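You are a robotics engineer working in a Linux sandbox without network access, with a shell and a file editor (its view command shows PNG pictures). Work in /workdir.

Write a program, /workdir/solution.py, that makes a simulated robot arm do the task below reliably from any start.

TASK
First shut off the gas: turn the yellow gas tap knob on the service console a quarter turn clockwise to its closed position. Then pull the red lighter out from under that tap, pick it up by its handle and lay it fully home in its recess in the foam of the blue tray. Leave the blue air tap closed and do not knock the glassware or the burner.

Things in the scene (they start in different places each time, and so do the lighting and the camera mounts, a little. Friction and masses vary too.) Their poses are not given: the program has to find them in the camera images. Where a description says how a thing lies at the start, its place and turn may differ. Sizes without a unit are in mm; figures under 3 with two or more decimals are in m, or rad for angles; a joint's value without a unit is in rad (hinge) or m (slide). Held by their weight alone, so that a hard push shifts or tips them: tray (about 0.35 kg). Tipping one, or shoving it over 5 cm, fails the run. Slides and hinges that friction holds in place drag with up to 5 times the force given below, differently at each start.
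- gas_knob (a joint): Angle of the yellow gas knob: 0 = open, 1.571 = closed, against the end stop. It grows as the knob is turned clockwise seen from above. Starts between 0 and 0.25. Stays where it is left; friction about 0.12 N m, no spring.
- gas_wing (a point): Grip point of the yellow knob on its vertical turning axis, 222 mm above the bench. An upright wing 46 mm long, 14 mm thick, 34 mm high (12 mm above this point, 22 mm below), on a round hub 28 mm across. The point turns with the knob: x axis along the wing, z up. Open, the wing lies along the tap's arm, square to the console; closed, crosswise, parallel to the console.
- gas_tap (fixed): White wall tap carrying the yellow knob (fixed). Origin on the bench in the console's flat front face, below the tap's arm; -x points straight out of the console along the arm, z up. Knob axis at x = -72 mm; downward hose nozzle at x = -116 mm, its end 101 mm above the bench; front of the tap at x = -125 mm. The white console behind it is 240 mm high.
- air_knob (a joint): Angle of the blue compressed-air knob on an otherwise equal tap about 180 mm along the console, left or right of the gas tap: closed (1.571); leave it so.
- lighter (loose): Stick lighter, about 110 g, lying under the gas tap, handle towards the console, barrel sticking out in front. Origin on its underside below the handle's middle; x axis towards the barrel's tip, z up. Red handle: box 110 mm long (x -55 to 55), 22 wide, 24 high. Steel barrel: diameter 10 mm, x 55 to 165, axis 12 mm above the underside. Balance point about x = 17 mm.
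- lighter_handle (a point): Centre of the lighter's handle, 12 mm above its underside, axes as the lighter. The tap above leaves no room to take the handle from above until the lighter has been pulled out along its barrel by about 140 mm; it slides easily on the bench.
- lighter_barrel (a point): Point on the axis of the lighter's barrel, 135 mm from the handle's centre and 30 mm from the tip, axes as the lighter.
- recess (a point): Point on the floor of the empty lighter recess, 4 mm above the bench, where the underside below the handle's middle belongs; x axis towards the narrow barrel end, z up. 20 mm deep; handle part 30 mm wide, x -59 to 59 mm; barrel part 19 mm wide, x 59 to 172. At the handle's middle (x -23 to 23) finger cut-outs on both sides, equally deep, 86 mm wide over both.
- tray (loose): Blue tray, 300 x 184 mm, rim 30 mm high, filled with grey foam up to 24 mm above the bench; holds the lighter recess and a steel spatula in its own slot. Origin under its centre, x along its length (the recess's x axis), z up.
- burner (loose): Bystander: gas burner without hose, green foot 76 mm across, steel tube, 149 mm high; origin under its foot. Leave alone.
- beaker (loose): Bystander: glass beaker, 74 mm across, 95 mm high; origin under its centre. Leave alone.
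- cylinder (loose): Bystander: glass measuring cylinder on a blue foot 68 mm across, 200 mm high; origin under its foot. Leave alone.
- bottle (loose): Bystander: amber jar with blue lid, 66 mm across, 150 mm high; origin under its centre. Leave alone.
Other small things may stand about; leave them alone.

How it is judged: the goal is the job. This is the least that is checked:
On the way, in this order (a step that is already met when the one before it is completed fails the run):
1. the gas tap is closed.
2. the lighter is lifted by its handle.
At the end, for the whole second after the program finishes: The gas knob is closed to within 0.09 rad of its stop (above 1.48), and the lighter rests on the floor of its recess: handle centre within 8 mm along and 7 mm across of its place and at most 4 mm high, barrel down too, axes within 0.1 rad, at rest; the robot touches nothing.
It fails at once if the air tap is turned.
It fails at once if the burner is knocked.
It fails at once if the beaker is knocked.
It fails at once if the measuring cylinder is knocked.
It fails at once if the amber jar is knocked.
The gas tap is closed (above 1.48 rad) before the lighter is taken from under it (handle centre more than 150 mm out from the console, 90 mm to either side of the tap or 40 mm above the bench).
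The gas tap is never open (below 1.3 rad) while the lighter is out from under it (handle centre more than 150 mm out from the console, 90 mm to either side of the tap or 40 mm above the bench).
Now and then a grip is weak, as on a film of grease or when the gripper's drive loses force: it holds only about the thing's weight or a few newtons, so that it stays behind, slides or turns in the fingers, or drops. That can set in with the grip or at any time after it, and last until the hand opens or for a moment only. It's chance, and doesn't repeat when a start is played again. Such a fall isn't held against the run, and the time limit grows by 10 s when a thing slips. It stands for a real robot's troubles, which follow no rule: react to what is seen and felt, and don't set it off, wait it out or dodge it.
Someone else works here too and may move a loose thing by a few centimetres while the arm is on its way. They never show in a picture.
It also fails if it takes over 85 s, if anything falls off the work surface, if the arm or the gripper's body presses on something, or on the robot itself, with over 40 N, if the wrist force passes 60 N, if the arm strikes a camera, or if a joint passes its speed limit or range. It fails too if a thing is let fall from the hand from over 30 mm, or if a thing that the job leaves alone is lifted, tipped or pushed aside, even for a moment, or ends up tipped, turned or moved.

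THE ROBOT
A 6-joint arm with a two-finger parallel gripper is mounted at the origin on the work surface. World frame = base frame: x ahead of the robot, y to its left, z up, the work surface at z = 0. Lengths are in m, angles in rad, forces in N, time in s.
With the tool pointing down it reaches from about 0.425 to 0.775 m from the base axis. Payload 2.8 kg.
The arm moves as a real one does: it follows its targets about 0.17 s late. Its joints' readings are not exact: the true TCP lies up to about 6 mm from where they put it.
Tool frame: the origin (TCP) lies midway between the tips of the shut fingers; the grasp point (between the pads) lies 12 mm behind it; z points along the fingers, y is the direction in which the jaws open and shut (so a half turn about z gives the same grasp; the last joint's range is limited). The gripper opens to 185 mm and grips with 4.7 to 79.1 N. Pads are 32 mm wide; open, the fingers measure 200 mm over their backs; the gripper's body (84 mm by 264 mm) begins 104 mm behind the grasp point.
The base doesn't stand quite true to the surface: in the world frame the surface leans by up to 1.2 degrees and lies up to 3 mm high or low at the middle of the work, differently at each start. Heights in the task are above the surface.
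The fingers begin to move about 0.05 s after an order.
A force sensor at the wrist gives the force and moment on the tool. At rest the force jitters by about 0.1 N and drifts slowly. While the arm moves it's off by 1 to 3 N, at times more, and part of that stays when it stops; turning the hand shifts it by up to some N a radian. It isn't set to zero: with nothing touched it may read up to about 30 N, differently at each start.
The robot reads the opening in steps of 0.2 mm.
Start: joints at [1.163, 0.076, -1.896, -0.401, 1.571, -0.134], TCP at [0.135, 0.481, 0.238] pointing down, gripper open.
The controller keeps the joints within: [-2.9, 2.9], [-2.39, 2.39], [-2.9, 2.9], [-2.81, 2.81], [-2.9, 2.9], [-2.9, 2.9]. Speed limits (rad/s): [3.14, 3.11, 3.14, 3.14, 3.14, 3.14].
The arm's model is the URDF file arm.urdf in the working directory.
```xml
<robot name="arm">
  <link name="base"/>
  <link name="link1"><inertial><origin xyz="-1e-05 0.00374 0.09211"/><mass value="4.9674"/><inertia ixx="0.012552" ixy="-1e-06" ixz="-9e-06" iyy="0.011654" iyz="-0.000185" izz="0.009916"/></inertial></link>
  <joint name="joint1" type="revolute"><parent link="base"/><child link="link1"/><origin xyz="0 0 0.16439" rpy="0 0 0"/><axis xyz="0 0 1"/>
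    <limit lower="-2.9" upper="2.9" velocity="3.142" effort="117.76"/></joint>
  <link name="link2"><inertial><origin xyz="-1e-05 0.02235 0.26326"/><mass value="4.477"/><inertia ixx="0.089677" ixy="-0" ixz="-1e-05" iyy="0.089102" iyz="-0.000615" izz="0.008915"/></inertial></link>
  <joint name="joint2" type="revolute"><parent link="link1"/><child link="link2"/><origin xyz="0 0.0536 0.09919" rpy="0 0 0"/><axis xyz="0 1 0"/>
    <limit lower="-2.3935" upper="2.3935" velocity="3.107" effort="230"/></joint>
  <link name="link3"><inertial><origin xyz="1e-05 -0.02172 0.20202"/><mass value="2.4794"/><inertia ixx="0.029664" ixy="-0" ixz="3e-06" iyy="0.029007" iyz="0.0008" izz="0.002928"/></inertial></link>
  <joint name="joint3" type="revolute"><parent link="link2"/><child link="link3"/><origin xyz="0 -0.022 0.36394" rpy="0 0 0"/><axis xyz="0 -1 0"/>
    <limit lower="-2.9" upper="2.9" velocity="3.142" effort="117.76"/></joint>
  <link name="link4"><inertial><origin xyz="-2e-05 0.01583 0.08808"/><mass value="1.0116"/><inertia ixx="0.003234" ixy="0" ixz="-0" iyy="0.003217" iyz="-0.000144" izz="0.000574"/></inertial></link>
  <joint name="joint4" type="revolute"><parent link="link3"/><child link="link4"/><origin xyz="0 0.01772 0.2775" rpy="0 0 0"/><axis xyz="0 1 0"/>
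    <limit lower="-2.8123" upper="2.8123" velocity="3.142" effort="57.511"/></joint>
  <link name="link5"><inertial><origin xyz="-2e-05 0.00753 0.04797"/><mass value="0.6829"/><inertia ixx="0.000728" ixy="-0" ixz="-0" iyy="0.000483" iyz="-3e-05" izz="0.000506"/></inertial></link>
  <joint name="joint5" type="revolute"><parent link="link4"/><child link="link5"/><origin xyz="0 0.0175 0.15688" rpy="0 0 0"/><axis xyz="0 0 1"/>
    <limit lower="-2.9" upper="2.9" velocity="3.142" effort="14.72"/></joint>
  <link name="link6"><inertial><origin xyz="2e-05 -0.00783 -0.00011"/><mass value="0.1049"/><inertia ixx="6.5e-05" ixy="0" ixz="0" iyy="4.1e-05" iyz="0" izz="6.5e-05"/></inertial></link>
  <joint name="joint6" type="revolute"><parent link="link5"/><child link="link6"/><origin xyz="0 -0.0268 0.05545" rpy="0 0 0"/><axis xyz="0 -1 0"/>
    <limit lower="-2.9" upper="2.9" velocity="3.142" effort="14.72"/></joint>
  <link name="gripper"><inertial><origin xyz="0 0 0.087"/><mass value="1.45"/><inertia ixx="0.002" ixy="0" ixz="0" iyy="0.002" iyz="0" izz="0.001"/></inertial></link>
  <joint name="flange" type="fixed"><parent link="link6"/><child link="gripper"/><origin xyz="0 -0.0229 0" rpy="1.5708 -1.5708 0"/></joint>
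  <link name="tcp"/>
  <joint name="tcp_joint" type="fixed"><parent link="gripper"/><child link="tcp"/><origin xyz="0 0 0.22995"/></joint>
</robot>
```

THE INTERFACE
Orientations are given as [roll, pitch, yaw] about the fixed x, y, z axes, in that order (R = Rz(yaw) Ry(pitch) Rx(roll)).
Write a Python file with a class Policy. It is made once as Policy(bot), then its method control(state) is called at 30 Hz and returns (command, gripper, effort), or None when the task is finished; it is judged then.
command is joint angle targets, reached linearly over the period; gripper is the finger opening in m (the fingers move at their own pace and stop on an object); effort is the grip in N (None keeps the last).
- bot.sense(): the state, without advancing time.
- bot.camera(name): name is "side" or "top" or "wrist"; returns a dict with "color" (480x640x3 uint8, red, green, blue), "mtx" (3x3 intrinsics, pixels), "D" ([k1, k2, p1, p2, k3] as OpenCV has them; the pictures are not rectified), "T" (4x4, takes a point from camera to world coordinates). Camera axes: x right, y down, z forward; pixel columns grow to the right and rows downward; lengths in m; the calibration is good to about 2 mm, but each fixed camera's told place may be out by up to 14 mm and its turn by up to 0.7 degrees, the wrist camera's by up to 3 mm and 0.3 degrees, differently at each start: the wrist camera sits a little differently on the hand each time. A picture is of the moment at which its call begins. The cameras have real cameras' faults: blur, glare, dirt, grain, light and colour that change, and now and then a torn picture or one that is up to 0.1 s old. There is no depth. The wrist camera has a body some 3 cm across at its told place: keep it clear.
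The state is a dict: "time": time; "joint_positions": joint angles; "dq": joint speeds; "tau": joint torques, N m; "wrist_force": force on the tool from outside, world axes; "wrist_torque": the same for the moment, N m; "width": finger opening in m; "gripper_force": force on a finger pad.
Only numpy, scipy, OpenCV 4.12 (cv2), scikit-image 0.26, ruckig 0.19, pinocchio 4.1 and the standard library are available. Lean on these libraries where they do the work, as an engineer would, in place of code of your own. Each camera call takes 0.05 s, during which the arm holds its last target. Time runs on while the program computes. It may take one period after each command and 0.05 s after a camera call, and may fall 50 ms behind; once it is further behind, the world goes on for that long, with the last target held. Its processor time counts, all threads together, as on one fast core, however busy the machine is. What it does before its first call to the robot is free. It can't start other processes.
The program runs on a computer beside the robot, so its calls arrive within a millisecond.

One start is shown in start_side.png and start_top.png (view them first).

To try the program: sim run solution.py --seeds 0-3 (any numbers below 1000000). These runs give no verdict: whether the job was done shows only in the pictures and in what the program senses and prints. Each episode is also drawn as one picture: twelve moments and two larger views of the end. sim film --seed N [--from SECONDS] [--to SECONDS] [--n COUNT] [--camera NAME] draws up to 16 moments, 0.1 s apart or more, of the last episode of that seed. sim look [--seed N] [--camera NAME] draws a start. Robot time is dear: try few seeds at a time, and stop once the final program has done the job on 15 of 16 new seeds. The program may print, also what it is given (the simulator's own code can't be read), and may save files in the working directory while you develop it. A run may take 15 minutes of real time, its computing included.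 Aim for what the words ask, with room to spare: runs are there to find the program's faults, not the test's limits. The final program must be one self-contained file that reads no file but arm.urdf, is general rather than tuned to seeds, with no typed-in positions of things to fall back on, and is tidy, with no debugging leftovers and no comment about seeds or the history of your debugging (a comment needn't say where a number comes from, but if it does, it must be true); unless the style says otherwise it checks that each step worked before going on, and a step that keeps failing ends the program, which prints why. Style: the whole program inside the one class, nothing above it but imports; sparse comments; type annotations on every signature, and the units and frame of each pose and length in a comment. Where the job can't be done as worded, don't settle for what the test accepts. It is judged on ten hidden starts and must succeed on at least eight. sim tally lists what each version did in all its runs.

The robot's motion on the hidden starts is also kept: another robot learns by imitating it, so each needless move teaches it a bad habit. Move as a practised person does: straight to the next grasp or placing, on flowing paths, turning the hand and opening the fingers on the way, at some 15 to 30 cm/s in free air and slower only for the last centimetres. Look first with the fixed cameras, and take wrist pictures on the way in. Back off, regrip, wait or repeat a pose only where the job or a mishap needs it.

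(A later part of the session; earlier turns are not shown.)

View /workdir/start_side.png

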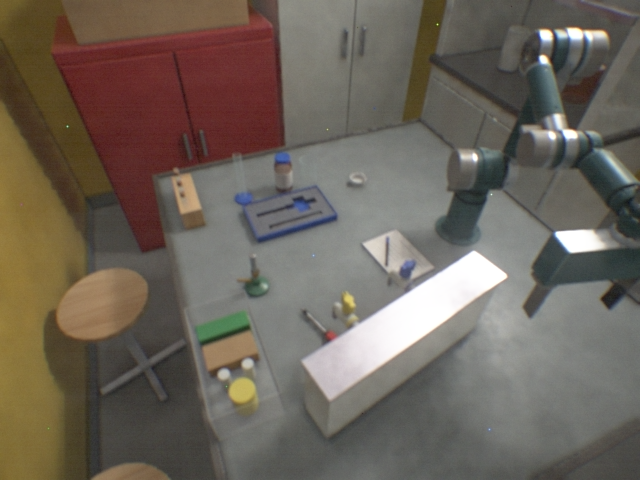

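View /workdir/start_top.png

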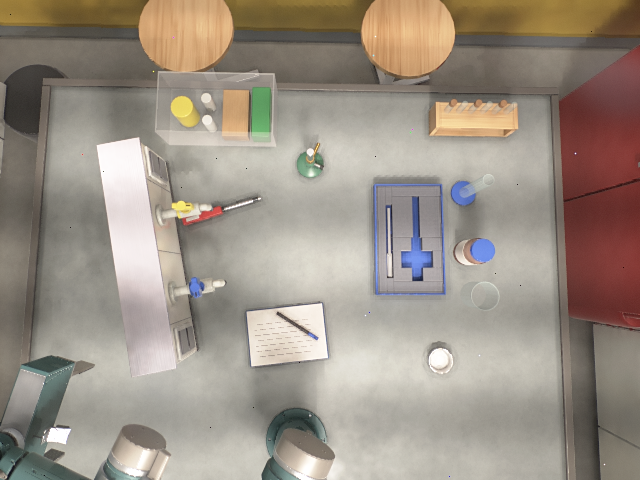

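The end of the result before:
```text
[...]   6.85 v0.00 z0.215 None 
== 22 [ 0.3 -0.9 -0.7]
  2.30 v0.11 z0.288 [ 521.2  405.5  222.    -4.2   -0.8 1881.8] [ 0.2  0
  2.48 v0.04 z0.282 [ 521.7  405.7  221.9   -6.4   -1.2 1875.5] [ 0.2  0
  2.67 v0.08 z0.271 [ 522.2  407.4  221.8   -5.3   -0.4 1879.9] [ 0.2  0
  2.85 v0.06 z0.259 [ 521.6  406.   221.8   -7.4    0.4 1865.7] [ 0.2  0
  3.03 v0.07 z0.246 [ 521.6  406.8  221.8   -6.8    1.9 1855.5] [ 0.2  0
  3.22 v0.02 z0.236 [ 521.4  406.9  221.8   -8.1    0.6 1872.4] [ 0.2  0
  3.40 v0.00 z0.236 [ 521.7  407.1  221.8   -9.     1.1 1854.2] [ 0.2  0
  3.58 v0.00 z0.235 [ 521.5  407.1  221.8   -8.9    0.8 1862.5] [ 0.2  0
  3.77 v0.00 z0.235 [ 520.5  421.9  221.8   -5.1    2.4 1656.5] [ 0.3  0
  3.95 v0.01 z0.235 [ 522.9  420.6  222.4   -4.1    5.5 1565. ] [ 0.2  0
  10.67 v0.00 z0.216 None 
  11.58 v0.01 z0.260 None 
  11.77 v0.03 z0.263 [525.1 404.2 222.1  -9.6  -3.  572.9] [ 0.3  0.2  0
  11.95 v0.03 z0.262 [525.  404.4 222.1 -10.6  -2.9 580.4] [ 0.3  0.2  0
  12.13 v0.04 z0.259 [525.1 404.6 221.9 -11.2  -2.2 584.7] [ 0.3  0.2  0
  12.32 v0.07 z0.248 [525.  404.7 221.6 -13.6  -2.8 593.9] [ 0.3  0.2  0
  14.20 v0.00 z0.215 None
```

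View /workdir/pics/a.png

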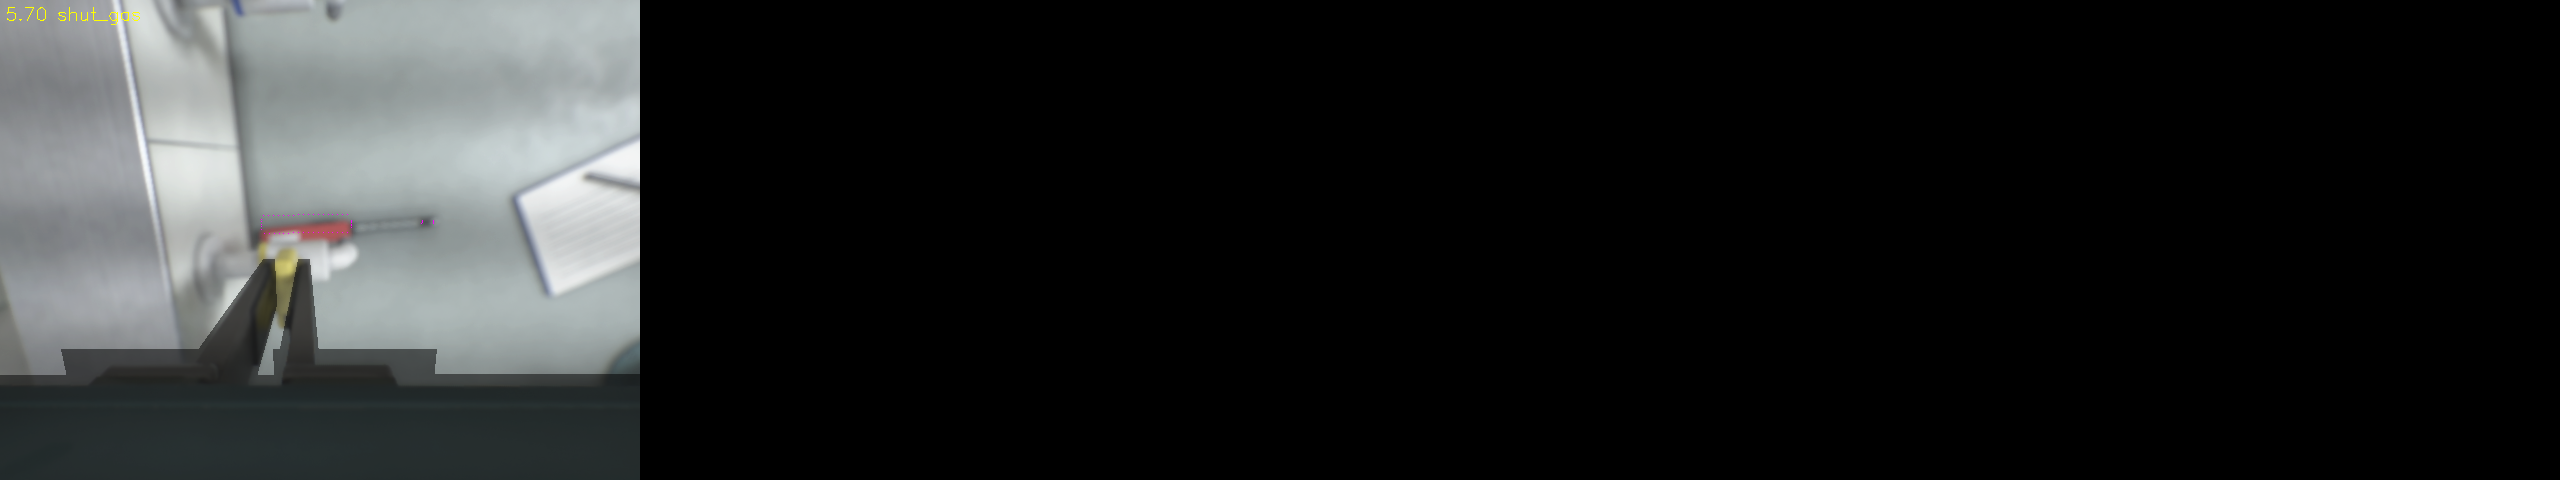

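```bash
cd /workdir && cat -n solution.py | sed -n 1,560p
```

```bash
cd /workdir && cat -n solution.py | sed -n 561,1200p
```

```text
     1	from collections.abc import Callable, Generator
     2	from dataclasses import dataclass, replace
     3	from typing import Any
     4	
     5	import cv2
     6	import numpy as np
     7	import pinocchio as pin
     8	from ruckig import InputParameter, Ruckig, Trajectory
     9	from scipy.interpolate import CubicSpline
    10	from scipy.optimize import least_squares
    11	from scipy.spatial.transform import Rotation
    12	
    13	
    14	class Policy:
    15	    """Shuts the gas tap, pulls the lighter out and lays it in its recess.
    16	
    17	    Lengths are in m, angles in rad, forces in N, times in s, in the world frame unless noted.
    18	    A "pose" is [x, y, z, roll, pitch, yaw] of a thing's own frame.
    19	    A "hand" is [x, y, z, yaw] of the TCP, fingers down; yaw is the side the wrist camera is on.
    20	    """
    21	
    22	    Steps = Generator[None, None, Any]
    23	
    24	    PERIOD = 1 / 30
    25	    LAG = 0.2
    26	    RED, YELLOW, BLUE, GREEN, DARK = range(5)
    27	
    28	    # Heights above the bench and distances out from the console's face, m.
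    29	    WING_HEIGHT, CONSOLE_HEIGHT, FLOOR_HEIGHT, RIM_HEIGHT = 0.222, 0.240, 0.004, 0.030
    30	    KNOB_OUT, TAP_OUT = 0.072, 0.125
    31	    # TCP in the lighter's frame when gripping barrel or handle, m.
    32	    BARREL_X, HANDLE_X, GRIP_Z = 0.125, 0.001, 0.007
    33	    WING_WIDTH, BARREL_WIDTH, HANDLE_WIDTH = 0.014, 0.010, 0.023  # between the pads, m
    34	    BODY_HALF = np.array([0.042, 0.132])  # gripper's body along tool x and y, m
    35	    # Tray centre and half size in the recess's frame, m.
    36	    TRAY_CENTRE, TRAY_HALF = np.array([0.0565, 0.020]), np.array([0.150, 0.092])
    37	    # Clutter map: xy of its first cell and cell size, m; cells per side.
    38	    MAP_ORIGIN, MAP_CELL, MAP_SIZE = np.array([0.0, -0.6]), 0.003, 400
    39	
    40	    class Failure(Exception):
    41	        """A step that keeps failing."""
    42	
    43	    @dataclass
    44	    class View:
    45	        tones: np.ndarray  # 5 x 480 x 640 colour contrasts, undistorted
    46	        clear: np.ndarray  # pixels that neither hand nor tap hides
    47	        lens: np.ndarray  # 3x4, world point (m) to homogeneous pixel
    48	        eye: np.ndarray  # camera position, world, m
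    49	        tool: np.ndarray  # 4x4, tool to world, m
    50	        twist: np.ndarray  # TCP velocity, world axes, m/s and rad/s
    51	
    52	    @dataclass
    53	    class Shape:
    54	        """How a thing looks, in its own frame, m."""
    55	        edges: np.ndarray  # rows: x, y, z of foot, z of top, tangent (3), outward normal (3), tone
    56	        probes: np.ndarray  # rows: x, y, z, tone, weight; the first lies on its main colour
    57	        solids: list[np.ndarray]  # corners of convex parts that hide each other's edges
    58	        bleed: float = 0.7  # how far blur and glare tend to shift its edges, pixels
    59	
    60	    @dataclass
    61	    class Track:
    62	        shape: "Policy.Shape"
    63	        pose: np.ndarray  # world, m and rad
    64	        cov: np.ndarray
    65	        loose: bool = True
    66	        agreed: int = 0  # pictures in a row that fit the pose
    67	        rival: tuple[np.ndarray, np.ndarray] | None = None  # pose and cov of one that did not
    68	
    69	    @dataclass
    70	    class Stroke:
    71	        start: float
    72	        timing: Trajectory  # progress from 0 to 1
    73	        shift: CubicSpline  # progress to change of hand, world, m and rad
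    74	
    75	    def __init__(self, bot: Any) -> None:
    76	        self.bot = bot
    77	        self.arm = pin.buildModelFromUrdf("arm.urdf")
    78	        self.arm_data = self.arm.createData()
    79	        self.tcp = self.arm.getFrameId("tcp")
    80	        self.build_shapes()
    81	        self.maps: dict[str, tuple[np.ndarray, np.ndarray]] = {}
    82	        self.mount: np.ndarray | None = None  # 4x4, tool to wrist camera as told, m
    83	        self.mount_error = np.zeros(3)  # wrist camera, tool frame, m
    84	        self.top_error = np.zeros(3)  # top camera, world, m
    85	        self.screens: list[np.ndarray] = []  # corners of fixed things that block the view, world, m
    86	        self.burner = np.full(2, 1e3)  # xy as the top camera has it, m; out of reach until seen
    87	        self.bench_z = 0.0  # height of the bench near the lighter, world, m
    88	        self.load = np.zeros(6)  # pose of the held lighter in the hand's frame
    89	        self.slips = 0
    90	        self.strokes: list[Policy.Stroke] = []
    91	        self.clock = self.owed = 0.0
    92	
    93	        self.state = bot.sense()
    94	        self.joints = np.array(self.state["joint_positions"])
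    95	        self.rest = self.hand_now()  # hand before the running strokes
    96	        self.opening, self.effort = self.state["width"], 15.0
    97	        self.steps = self.job()
    98	
    99	    def control(self, state: dict[str, Any]) -> tuple[np.ndarray, float, float] | None:
   100	        self.state = state
   101	        try:
   102	            next(self.steps)
   103	        except StopIteration:
   104	            print("Done: the gas is off and the lighter is home.")
   105	            return None
   106	        except self.Failure as reason:
   107	            print(f"Gave up: {reason}.")
   108	            return None
   109	        catch_up = min(self.owed, 0.025)
   110	        self.owed -= catch_up
   111	        self.clock += self.PERIOD + catch_up
   112	        self.joints = self.solve_joints(self.hand_at(self.clock))
   113	        return self.joints, self.opening, self.effort
   114	
   115	    # ---- The job ----
   116	
   117	    def job(self) -> Steps:
   118	        yield from self.survey()
   119	        yield from self.shut_gas()
   120	        for _ in range(8):
   121	            if self.state["time"] > 75:
   122	                break
   123	            if self.handle_is_free():
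   124	                if (yield from self.take_handle()) and (yield from self.stow()):
   125	                    return
   126	            else:
   127	                yield from self.pull_out()
   128	        raise self.Failure("the lighter is still not home after repeated tries")
   129	
   130	    def survey(self) -> Steps:
   131	        for _ in range(6):
   132	            view = self.snap("top")
   133	            if self.find_taps(view) and self.find_tray(view) and self.find_lighter_at_tap(view):
   134	                break
   135	            yield
   136	        else:
   137	            raise self.Failure("the top camera does not show the taps, the tray and the lighter")
   138	        self.find_burner(view)
   139	        self.map_clutter(view)
   140	        self.calibrate_wrist(self.snap("wrist"))
   141	
   142	    def shut_gas(self) -> Steps:
   143	        first_seen = self.gas.pose.copy()
   144	        self.opening = 0.07
   145	        self.move(self.raised(self.CONSOLE_HEIGHT + 0.045))
   146	        yield from self.until(0.3)
   147	        self.move(self.wing_hand() + [0, 0, 0.07, 0])
   148	        yield from self.until(0.25)
   149	        for _ in range(4):
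   150	            self.move(self.wing_hand() + [0, 0, 0.045, 0], speed=0.08)
   151	            yield from self.pause(0.2)
   152	            if not (yield from self.home_in(self.watch_knob, self.gas, self.wing_hand, 0.045, 0.03)):
   153	                raise self.Failure("the wrist camera does not show the gas knob")
   154	            self.opening = 0.04
   155	            yield from self.land()
   156	            closed = yield from self.turn_knob()
   157	            self.opening = 0.05
   158	            yield
   159	            overhead = self.snap("wrist")
   160	            self.move(self.raised(self.gas.pose[2] + 0.04))
   161	            if closed:
   162	                break
   163	            print("The gas knob did not follow the fingers; gripping it again.")
   164	            yield from self.until(0.0)
   165	        else:
   166	            raise self.Failure("the gas knob will not turn to its stop")
   167	        self.top_error[:2] = (self.gas.pose - first_seen)[:2]
   168	        for track in (self.lighter, self.tray):
   169	            track.pose[:2] += self.top_error[:2]
   170	        self.screens = self.tap_screens()
   171	        for part in self.screens:
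   172	            self.paint(overhead, overhead.clear, part, 0)
   173	        self.watch_lighter(overhead)
   174	        yield from self.until(0.25)
   175	
   176	    def turn_knob(self) -> Steps:
   177	        """Grips the wing and turns it against its stop; tells whether it got there."""
   178	        bias = self.state["wrist_force"].copy()
   179	        self.opening, self.effort = 0.0, 10.0
   180	        yield from self.await_grip()
   181	        self.doubt(self.gas)
   182	        if not 0.010 < self.state["width"] < 0.026:
   183	            return False
   184	        closed_yaw = self.near(self.facing + np.pi / 2, self.goal()[3])
   185	        self.move(np.append(self.goal()[:3], closed_yaw - 0.06), speed=0.24)
   186	        while self.time_left() > -0.8 and 0.010 < self.state["width"] < 0.03:
   187	            yield
   188	            self.give_way(bias)
   189	            # A wing that lags the pads pries them apart by the angle times their width.
   190	            self.gas.pose[5] = self.hand_now()[3] + (self.state["width"] - self.WING_WIDTH) / 0.032
   191	            if self.time_left() < -self.LAG and self.gas.pose[5] - closed_yaw < 0.035:
   192	                return True
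   193	        self.halt()
   194	        return False
   195	
   196	    def pull_out(self) -> Steps:
   197	        """Slides the lighter by its barrel to where the handle can be taken from above."""
   198	        if not self.barrel_is_free():
   199	            raise self.Failure("there is no room for the gripper at the lighter's handle or barrel")
   200	        self.opening = 0.05
   201	        yield from self.travel(self.barrel_hand(), 0.07)
   202	        if not (yield from self.home_in(self.watch_lighter, self.lighter, self.above_barrel, 0.065, 0.05,
   203	                                        self.barrel_is_free)):
   204	            yield from self.search_lighter("The barrel is not where it was seen")
   205	            return
   206	        self.opening = 0.035
   207	        yield from self.until(0.3)
   208	        self.move(self.barrel_hand(), speed=0.009)
   209	        yield from self.land()
   210	        self.bench_z = self.lighter.pose[2]
   211	        self.opening, self.effort = 0.0, 15.0
   212	        yield
   213	        self.review_bench(self.snap("top"))
   214	        grip_x = self.local(self.lighter.pose, self.goal()[:3])[0]
   215	        path = self.plan_pull(self.goal(), grip_x)
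   216	        yield from self.await_grip()
   217	        if self.holds(self.BARREL_WIDTH):
   218	            self.follow(path, speed=0.2)
   219	            while self.time_left() > -0.12 and self.holds(self.BARREL_WIDTH):
   220	                yield
   221	        if not self.holds(self.BARREL_WIDTH):
   222	            yield from self.search_lighter("The barrel is not in the fingers")
   223	            return
   224	        self.opening = 0.055
   225	        self.lighter.pose[:2] = path[-1, :2] - grip_x * self.heading(path[-1, 3])
   226	        self.lighter.pose[5] = path[-1, 3]
   227	        self.lighter.cov[2, 2] += 0.0015**2
   228	        self.doubt(self.lighter)
   229	        yield from self.pause(0.1)
   230	
   231	    def take_handle(self) -> Steps:
   232	        """Grips the handle; tells whether it is in the fingers."""
   233	        self.opening = 0.055
   234	        yield from self.travel(self.handle_hand(), 0.04)
   235	        if not (yield from self.home_in(self.watch_lighter, self.lighter, self.handle_hand, 0.04, 0.02,
   236	                                        self.handle_is_free)):
   237	            yield from self.search_lighter("The handle is not where the pull should have left it")
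   238	            return False
   239	        self.opening = 0.045
   240	        yield from self.land()
   241	        self.opening, self.effort = 0.0, 25.0
   242	        yield
   243	        self.review_bench(self.snap("top"))
   244	        yield from self.await_grip()
   245	        if not self.holds(self.HANDLE_WIDTH):
   246	            yield from self.search_lighter("The handle is not in the fingers")
   247	            return False
   248	        grip = self.local(self.lighter.pose, self.goal()[:3])
   249	        self.load = np.array([-grip[0], 0, -grip[2], 0, 0, 0])
   250	        self.slips = 0
   251	        return True
   252	
   253	    def stow(self) -> Steps:
   254	        """Carries the lighter to the recess and lays it in; tells whether it is home."""
   255	        hover = self.RIM_HEIGHT + 0.02
   256	        above = self.recess_hand() + [0, 0, hover, 0]
   257	        lifted = self.raised(max(above[2], self.goal()[2] + 0.035))
   258	        self.move(lifted)
   259	        path = self.plan_carry(lifted, above)
   260	        yield from self.until(0.3)
   261	        self.follow(path)
   262	        while self.time_left() > 0.8 and self.carrying():
   263	            yield from self.pause(0.2)
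   264	            self.watch_load((yield from self.look()))
   265	        seen = yield from self.home_in(self.watch_tray, self.tray, self.recess_hand, hover, 0.03, self.carrying)
   266	        if not self.carrying():
   267	            yield from self.recover_load()
   268	            return False
   269	        if not seen:
   270	            raise self.Failure("the wrist camera does not show the recess")
   271	        self.effort = 10.0
   272	        yield from self.land()
   273	        self.opening = 0.045
   274	        yield from self.pause(0.2)
   275	        self.move(self.raised(self.goal()[2] + 0.08))
   276	        yield from self.until(0.0)
   277	        if (yield from self.is_home()):
   278	            yield from self.until(-self.LAG)
   279	            return True
   280	        self.lighter.pose = self.tray.pose.copy()
   281	        yield from self.search_lighter("The lighter is not fully home")
   282	        return False
   283	
   284	    def carrying(self) -> bool:
   285	        return self.holds(self.HANDLE_WIDTH) and self.slips < 2
   286	
   287	    def recover_load(self) -> Steps:
   288	        """Sets a lighter that has shifted in the fingers down on the nearest free bench, then finds it."""
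   289	        self.halt()
   290	        if self.holds(self.HANDLE_WIDTH):
   291	            steps = np.arange(-0.3, 0.31, 0.015)
   292	            spots = self.goal() + np.pad(self.box(steps, steps, [0]), ((0, 0), (0, 1)))
   293	            gap = np.minimum(*self.room(spots, -self.load[0]))
   294	            reach = np.abs(np.linalg.norm(spots[:, :2], axis=1) - 0.58)
   295	            spot = spots[np.argmin(np.linalg.norm(spots - self.goal(), axis=1) + (gap < 0.025) + (reach > 0.16))]
< truncated lines 296-320 >
...lighter_shape, rough, leeway) if score > 0.4 else None
   321	            if found is not None:
   322	                self.lighter = self.Track(self.lighter_shape, found[0], found[1] + np.diag([0, 0, 0.004, 0, 0, 0])**2)
   323	                self.doubt(self.lighter)
   324	                return
   325	        raise self.Failure("no camera shows the lighter")
   326	
   327	    def is_home(self) -> Steps:
   328	        for _ in range(3):
   329	            view = yield from self.look()
   330	            found = self.locate(view, self.lighter_shape, self.tray.pose, 0.03, 0.2)
   331	            if found is not None:
   332	                self.hide_lighter(view, found[0])
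   333	                self.update(self.tray, view)
   334	                offset = self.local(self.tray.pose, found[0][:3])
   335	                if np.all(np.abs(offset) < [0.006, 0.006, 0.007]) and abs(found[0][5] - self.tray.pose[5]) < 0.08:
   336	                    return True
   337	        return False
   338	
   339	    # ---- Where the hand goes ----
   340	
   341	    def wing_hand(self) -> np.ndarray:
   342	        return np.append(self.gas.pose[:3] - [0, 0, 0.007], self.gas.pose[5])
   343	
   344	    def barrel_hand(self) -> np.ndarray:
   345	        for x in self.BARREL_X + np.arange(0, 0.03, 0.005):
   346	            hand = self.hand_on(self.lighter.pose, [x, 0, self.GRIP_Z])
   347	            if self.console_room(hand) > 0.015:
   348	                break
   349	        return hand
   350	
   351	    def above_barrel(self) -> np.ndarray:
   352	        """Where the descent slows to a creep, since the fingertips end just above the bench."""
   353	        return self.barrel_hand() + [0, 0, 0.005, 0]
   354	
   355	    def handle_hand(self) -> np.ndarray:
   356	        return self.hand_on(self.lighter.pose, [self.HANDLE_X, 0, self.GRIP_Z])
   357	
   358	    def recess_hand(self) -> np.ndarray:
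   359	        return self.hand_on(self.tray.pose, [0, 0, 0.002] - self.load[:3])
   360	
   361	    def hand_on(self, pose: np.ndarray, point: Any) -> np.ndarray:
   362	        """The hand at a point (m, the thing's frame), turned as the thing."""
   363	        position = self.placed(pose, np.array(point))
   364	        return np.append(position, self.near(pose[5], self.base_yaw(position)))
   365	
   366	    def handle_is_free(self) -> bool:
   367	        return bool(self.body_room(self.handle_hand()) > 0.006)
   368	
   369	    def barrel_is_free(self) -> bool:
   370	        return bool(self.body_room(self.barrel_hand()) > 0.002)
   371	
   372	    # ---- Clearances and path planning ----
   373	
   374	    def tap_points(self) -> np.ndarray:
   375	        """xy (world, m) along both taps' arms, which are 20 mm in radius."""
   376	        out = np.linspace(0.02, self.TAP_OUT - 0.02, 5)[:, None] - self.KNOB_OUT
   377	        arm = self.gas.pose[:2] + out * self.heading(self.facing)
   378	        return np.vstack([arm, arm + self.to_air])
   379	
   380	    def tap_screens(self) -> list[np.ndarray]:
   381	        frame = np.append(self.gas.pose[:3], [0, 0, self.facing])
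   382	        return [self.placed(frame, self.box((-0.07, 0.055), (-0.017, 0.017), (-0.075, -0.03))),
   383	                self.placed(frame, self.box((0.035, 0.053), (-0.008, 0.008), (-0.121, -0.05))),
   384	                self.placed(frame, self.box((-0.015, 0.015), (-0.023, 0.023), (-0.03, 0.013)))]
   385	
   386	    @staticmethod
   387	    def box_distance(frames: np.ndarray, points: np.ndarray, half: Any) -> np.ndarray:
   388	        """Signed distance (m) of world xy points from rectangles centred on [x, y, ..., yaw]."""
   389	        d = points - frames[..., None, :2]
   390	        c, s = np.cos(frames[..., -1:]), np.sin(frames[..., -1:])
   391	        u = np.abs(c * d[..., 0] + s * d[..., 1]) - half[0]
   392	        v = np.abs(c * d[..., 1] - s * d[..., 0]) - half[1]
   393	        return np.hypot(np.maximum(u, 0), np.maximum(v, 0)) + np.minimum(np.maximum(u, v), 0)
   394	
   395	    def console_room(self, hands: np.ndarray) -> np.ndarray:
   396	        """Gap (m) between the lowered gripper with its camera and the console with its taps."""
   397	        taps = self.tap_points()
   398	        body = self.box_distance(hands, taps, self.BODY_HALF).min(-1) - 0.02
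   399	        camera = hands[..., :2] + 0.082 * self.heading(hands[..., 3]) - 0.022 * self.heading(hands[..., 3] + np.pi / 2)
   400	        lens = np.linalg.norm(camera[..., None, :] - taps, axis=-1).min(-1) - 0.04
   401	        turn = hands[..., 3] - self.facing
   402	        wall = self.out_from_console(hands[..., :2]) - np.abs(self.heading(turn)) @ self.BODY_HALF
   403	        return np.minimum(np.minimum(body, lens), wall)
   404	
   405	    def out_from_console(self, points: np.ndarray) -> np.ndarray:
   406	        return (points - self.gas.pose[:2]) @ self.heading(self.facing) + self.KNOB_OUT
   407	
   408	    def burner_room(self, points: np.ndarray) -> np.ndarray:
   409	        """Gap (m) between world xy points and the burner, hose nozzle included."""
   410	        return np.linalg.norm(points - self.burner - self.top_error[:2], axis=-1) - 0.06
   411	
   412	    def lighter_points(self, hands: np.ndarray, grip_x: float) -> np.ndarray:
   413	        """World xy (m) along the axis of a lighter gripped at grip_x (m, its frame)."""
   414	        along = np.linspace(-0.05, 0.16, 8)[:, None] - grip_x
   415	        return hands[..., None, :2] + along * self.heading(hands[..., None, 3])
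   416	
   417	    def tray_room(self, points: np.ndarray) -> np.ndarray:
   418	        """Gap (m) between world xy points and the tray."""
   419	        tray = np.append(self.placed(self.tray.pose, np.append(self.TRAY_CENTRE, 0))[:2], self.tray.pose[5])
   420	        return self.box_distance(tray, points.reshape(-1, 2), self.TRAY_HALF).reshape(points.shape[:-1])
   421	
   422	    def body_room(self, hands: np.ndarray) -> np.ndarray:
   423	        """Gap (m) between the lowered gripper and the console, the burner's tube or the arm's limits."""
   424	        tube = self.box_distance(hands, self.burner[None] + self.top_error[:2], self.BODY_HALF)[..., 0] - 0.018
   425	        radius = np.linalg.norm(hands[..., :2], axis=-1)
   426	        wrist = 0.2 * (2.87 - np.abs(hands[..., 3] - self.base_yaw(hands)))
   427	        return np.min([tube, self.console_room(hands), radius - 0.385, 0.79 - radius, wrist], axis=0)
   428	
   429	    @staticmethod
   430	    def base_yaw(points: np.ndarray) -> np.ndarray:
   431	        """First joint's angle with the TCP over world points (m); the wrist sits 67 mm to its left."""
   432	        return np.arctan2(points[..., 1], points[..., 0]) - 0.067 / np.linalg.norm(points[..., :2], axis=-1)
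   433	
   434	    def room(self, hands: np.ndarray, grip_x: float) -> tuple[np.ndarray, np.ndarray]:
   435	        """Gaps (m) around a lighter on the bench with open fingers, and around the gripper's body."""
   436	        side = 0.028 * self.heading(hands[..., None, 3] + np.pi / 2) * np.array([[-1], [1]])
   437	        points = np.concatenate([self.lighter_points(hands, grip_x), hands[..., None, :2] + side], axis=-2)
   438	        cells = np.clip((points - self.top_error[:2] - self.MAP_ORIGIN) / self.MAP_CELL, 0, self.MAP_SIZE - 1)
   439	        clutter = self.clutter[cells[..., 1].astype(int), cells[..., 0].astype(int)] + 0.008
   440	        floor = np.min([clutter, self.tray_room(points), self.burner_room(points)], axis=(0, -1)) - 0.011
   441	        return floor, self.body_room(hands)
   442	
   443	    def plan_pull(self, start: np.ndarray, grip_x: float) -> np.ndarray:
   444	        """Hands along the straightest pull that clears everything and frees the handle."""
   445	        ahead, aside, turn = (a.ravel() for a in np.meshgrid(
   446	            np.arange(0.16, 0.24, 0.012), np.arange(-0.14, 0.15, 0.02), np.arange(-1.5, 1.6, 0.15)))
   447	        handle = start[:2] - grip_x * self.heading(start[3])
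   448	        ahead = ahead - self.out_from_console(handle)
   449	        ends = handle + ahead[:, None] * self.heading(self.facing) + aside[:, None] * self.heading(self.facing + np.pi / 2)
   450	        yaws = start[3] + turn
   451	        regrip = np.column_stack([ends, np.full(len(ends), start[2] + 0.001), yaws])
   452	        usable = self.body_room(regrip) > 0.018
   453	        if not usable.any():
   454	            raise self.Failure("there is no free place to pull the lighter to")
   455	        regrip, ahead, aside, turn = regrip[usable], ahead[usable], aside[usable], turn[usable]
   456	        progress = np.linspace(0, 1, 7)[:, None]
   457	        first = np.append(handle, start[2:])
   458	        handles = first + progress * (regrip - first)[:, None]
   459	        paths = handles.copy()
   460	        paths[..., :2] += grip_x * self.heading(handles[..., 3])
   461	        floor, body = self.room(paths[:, 1:], grip_x)
   462	        gap = np.minimum(np.minimum(floor - 0.005, body + 0.005).min(1), self.room(regrip, 0.0)[0])
   463	        cramped = np.maximum(0.425 - np.linalg.norm(paths[:, -1, :2], axis=1), 0)
   464	        cost = (np.abs(ahead - 0.135) + np.abs(aside) + 0.12 * np.abs(turn) + 2 * cramped
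   465	                + 12 * np.maximum(0.02 - gap, 0))
   466	        return paths[np.argmin(cost + (body.min(1) < 0.003))]
   467	
   468	    def plan_carry(self, start: np.ndarray, end: np.ndarray) -> np.ndarray:
   469	        """Hands along the straightest carry on which barrel and gripper clear burner and taps."""
   470	        u = np.linspace(0, 1, 17)
   471	        middle = (start[:2] + end[:2]) / 2
   472	        best = (np.inf, np.empty(0))
   473	        for bow in (0.0, 0.02, -0.02, 0.04, -0.04, 0.07, -0.07):
   474	            for delay in (1.0, 1.5, 2.0, 3.0):
   475	                path = start + u[:, None] * (end - start)
   476	                path[:, :2] += bow * np.sin(np.pi * u)[:, None] * middle / np.linalg.norm(middle)
   477	                late = u**delay if delay == 1 else np.sin(np.pi / 2 * u)**(2 * delay)
   478	                path[:, 3] = start[3] + late * (end[3] - start[3])
   479	                barrel = self.burner_room(self.lighter_points(path, 0.0)).min(-1)
   480	                gap = np.minimum(barrel, self.body_room(path) + 0.008)
   481	                cost = abs(bow) + 0.02 * delay + 4 * np.maximum(0.025 - gap, 0).sum()
   482	                if cost < best[0]:
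   483	                    best = (cost, path)
   484	        return best[1]
   485	
   486	    # ---- Motion ----
   487	
   488	    def tool_frame(self, joints: np.ndarray) -> np.ndarray:
   489	        """4x4, tool to world, m."""
   490	        pin.framesForwardKinematics(self.arm, self.arm_data, joints)
   491	        return self.arm_data.oMf[self.tcp].homogeneous.copy()
   492	
   493	    def jacobian(self, joints: np.ndarray) -> np.ndarray:
   494	        return pin.computeFrameJacobian(self.arm, self.arm_data, joints, self.tcp, pin.LOCAL_WORLD_ALIGNED)
   495	
   496	    def solve_joints(self, hand: np.ndarray) -> np.ndarray:
   497	        wanted = pin.rpy.rpyToMatrix(np.pi, 0.0, hand[3])
   498	        joints = self.joints.copy()
   499	        for _ in range(3):
   500	            tool = self.tool_frame(joints)
   501	            error = np.append(hand[:3] - tool[:3, 3], pin.log3(wanted @ tool[:3, :3].T))
   502	            joints += np.linalg.lstsq(self.jacobian(joints), error, rcond=1e-3)[0]
   503	        step = joints - self.joints
   504	        step *= min(1.0, 2.8 * self.PERIOD / max(np.abs(step).max(), 1e-9))
   505	        return np.clip(self.joints + step, self.arm.lowerPositionLimit + 0.05, self.arm.upperPositionLimit - 0.05)
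   506	
   507	    def hand_now(self) -> np.ndarray:
   508	        joints = self.state["joint_positions"]
   509	        tool = self.tool_frame(joints)
   510	        return np.append(tool[:3, 3], self.near(np.arctan2(tool[1, 0], tool[0, 0]), joints[0]))
   511	
   512	    def hand_at(self, time: float) -> np.ndarray:
   513	        """Strokes add up, so one that starts before the last has ended rounds the corner."""
   514	        hand = self.rest.copy()
   515	        for stroke in self.strokes:
   516	            hand += stroke.shift(stroke.timing.at_time(min(time - stroke.start, stroke.timing.duration))[0][0])
   517	        return hand
   518	
   519	    def goal(self) -> np.ndarray:
   520	        return self.hand_at(np.inf)
   521	
   522	    def raised(self, z: float) -> np.ndarray:
   523	        hand = self.goal()
   524	        hand[2] = z
   525	        return hand
   526	
   527	    def time_left(self) -> float:
   528	        return max((s.start + s.timing.duration for s in self.strokes), default=-np.inf) - self.clock
   529	
   530	    def move(self, hand: np.ndarray, speed: float = 0.27) -> None:
   531	        self.follow(np.array([self.goal(), hand]), speed)
   532	
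   533	    def follow(self, path: np.ndarray, speed: float = 0.27) -> None:
   534	        """Starts a stroke through evenly timed hands, at up to speed (m/s; a radian counts as 0.2 m)."""
   535	        legs = np.diff(path, axis=0)
   536	        length = len(legs) * max(np.linalg.norm(legs[:, :3], axis=1).max(), 0.2 * np.abs(legs[:, 3]).max())
   537	        if length < 1e-4:
   538	            return
   539	        for stroke in [s for s in self.strokes if s.start + s.timing.duration <= self.clock]:
   540	            self.rest = self.rest + stroke.shift(1.0)
   541	        self.strokes = [s for s in self.strokes if s.start + s.timing.duration > self.clock]
   542	        limits, timing = InputParameter(1), Trajectory(1)
   543	        limits.current_position, limits.target_position = [0.0], [1.0]
   544	        limits.max_velocity, limits.max_acceleration = [speed / length], [3.5 * speed / length]
   545	        limits.max_jerk = [min(25 * speed / length, 1200.0)]
   546	        Ruckig(1).calculate(limits, timing)
   547	        self.strokes.append(self.Stroke(self.clock, timing, CubicSpline(np.linspace(0, 1, len(path)), path - path[0])))
   548	
   549	    def halt(self) -> None:
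   550	        """Brakes to a stop in a quarter of a second."""
   551	        here = self.hand_at(self.clock)
   552	        velocity = (self.hand_at(self.clock + 0.01) - here) / 0.01
   553	        limits, timing = InputParameter(1), Trajectory(1)
   554	        limits.current_position, limits.current_velocity, limits.target_position = [0.0], [8.0], [1.0]
   555	        limits.max_velocity, limits.max_acceleration, limits.max_jerk = [8.0], [40.0], [2000.0]
   556	        Ruckig(1).calculate(limits, timing)
   557	        self.rest = here
   558	        self.strokes = [self.Stroke(self.clock, timing, CubicSpline([0, 1], [np.zeros(4), velocity / 8]))]
   559	
   560	    def until(self, time_left: float) -> Steps:
```

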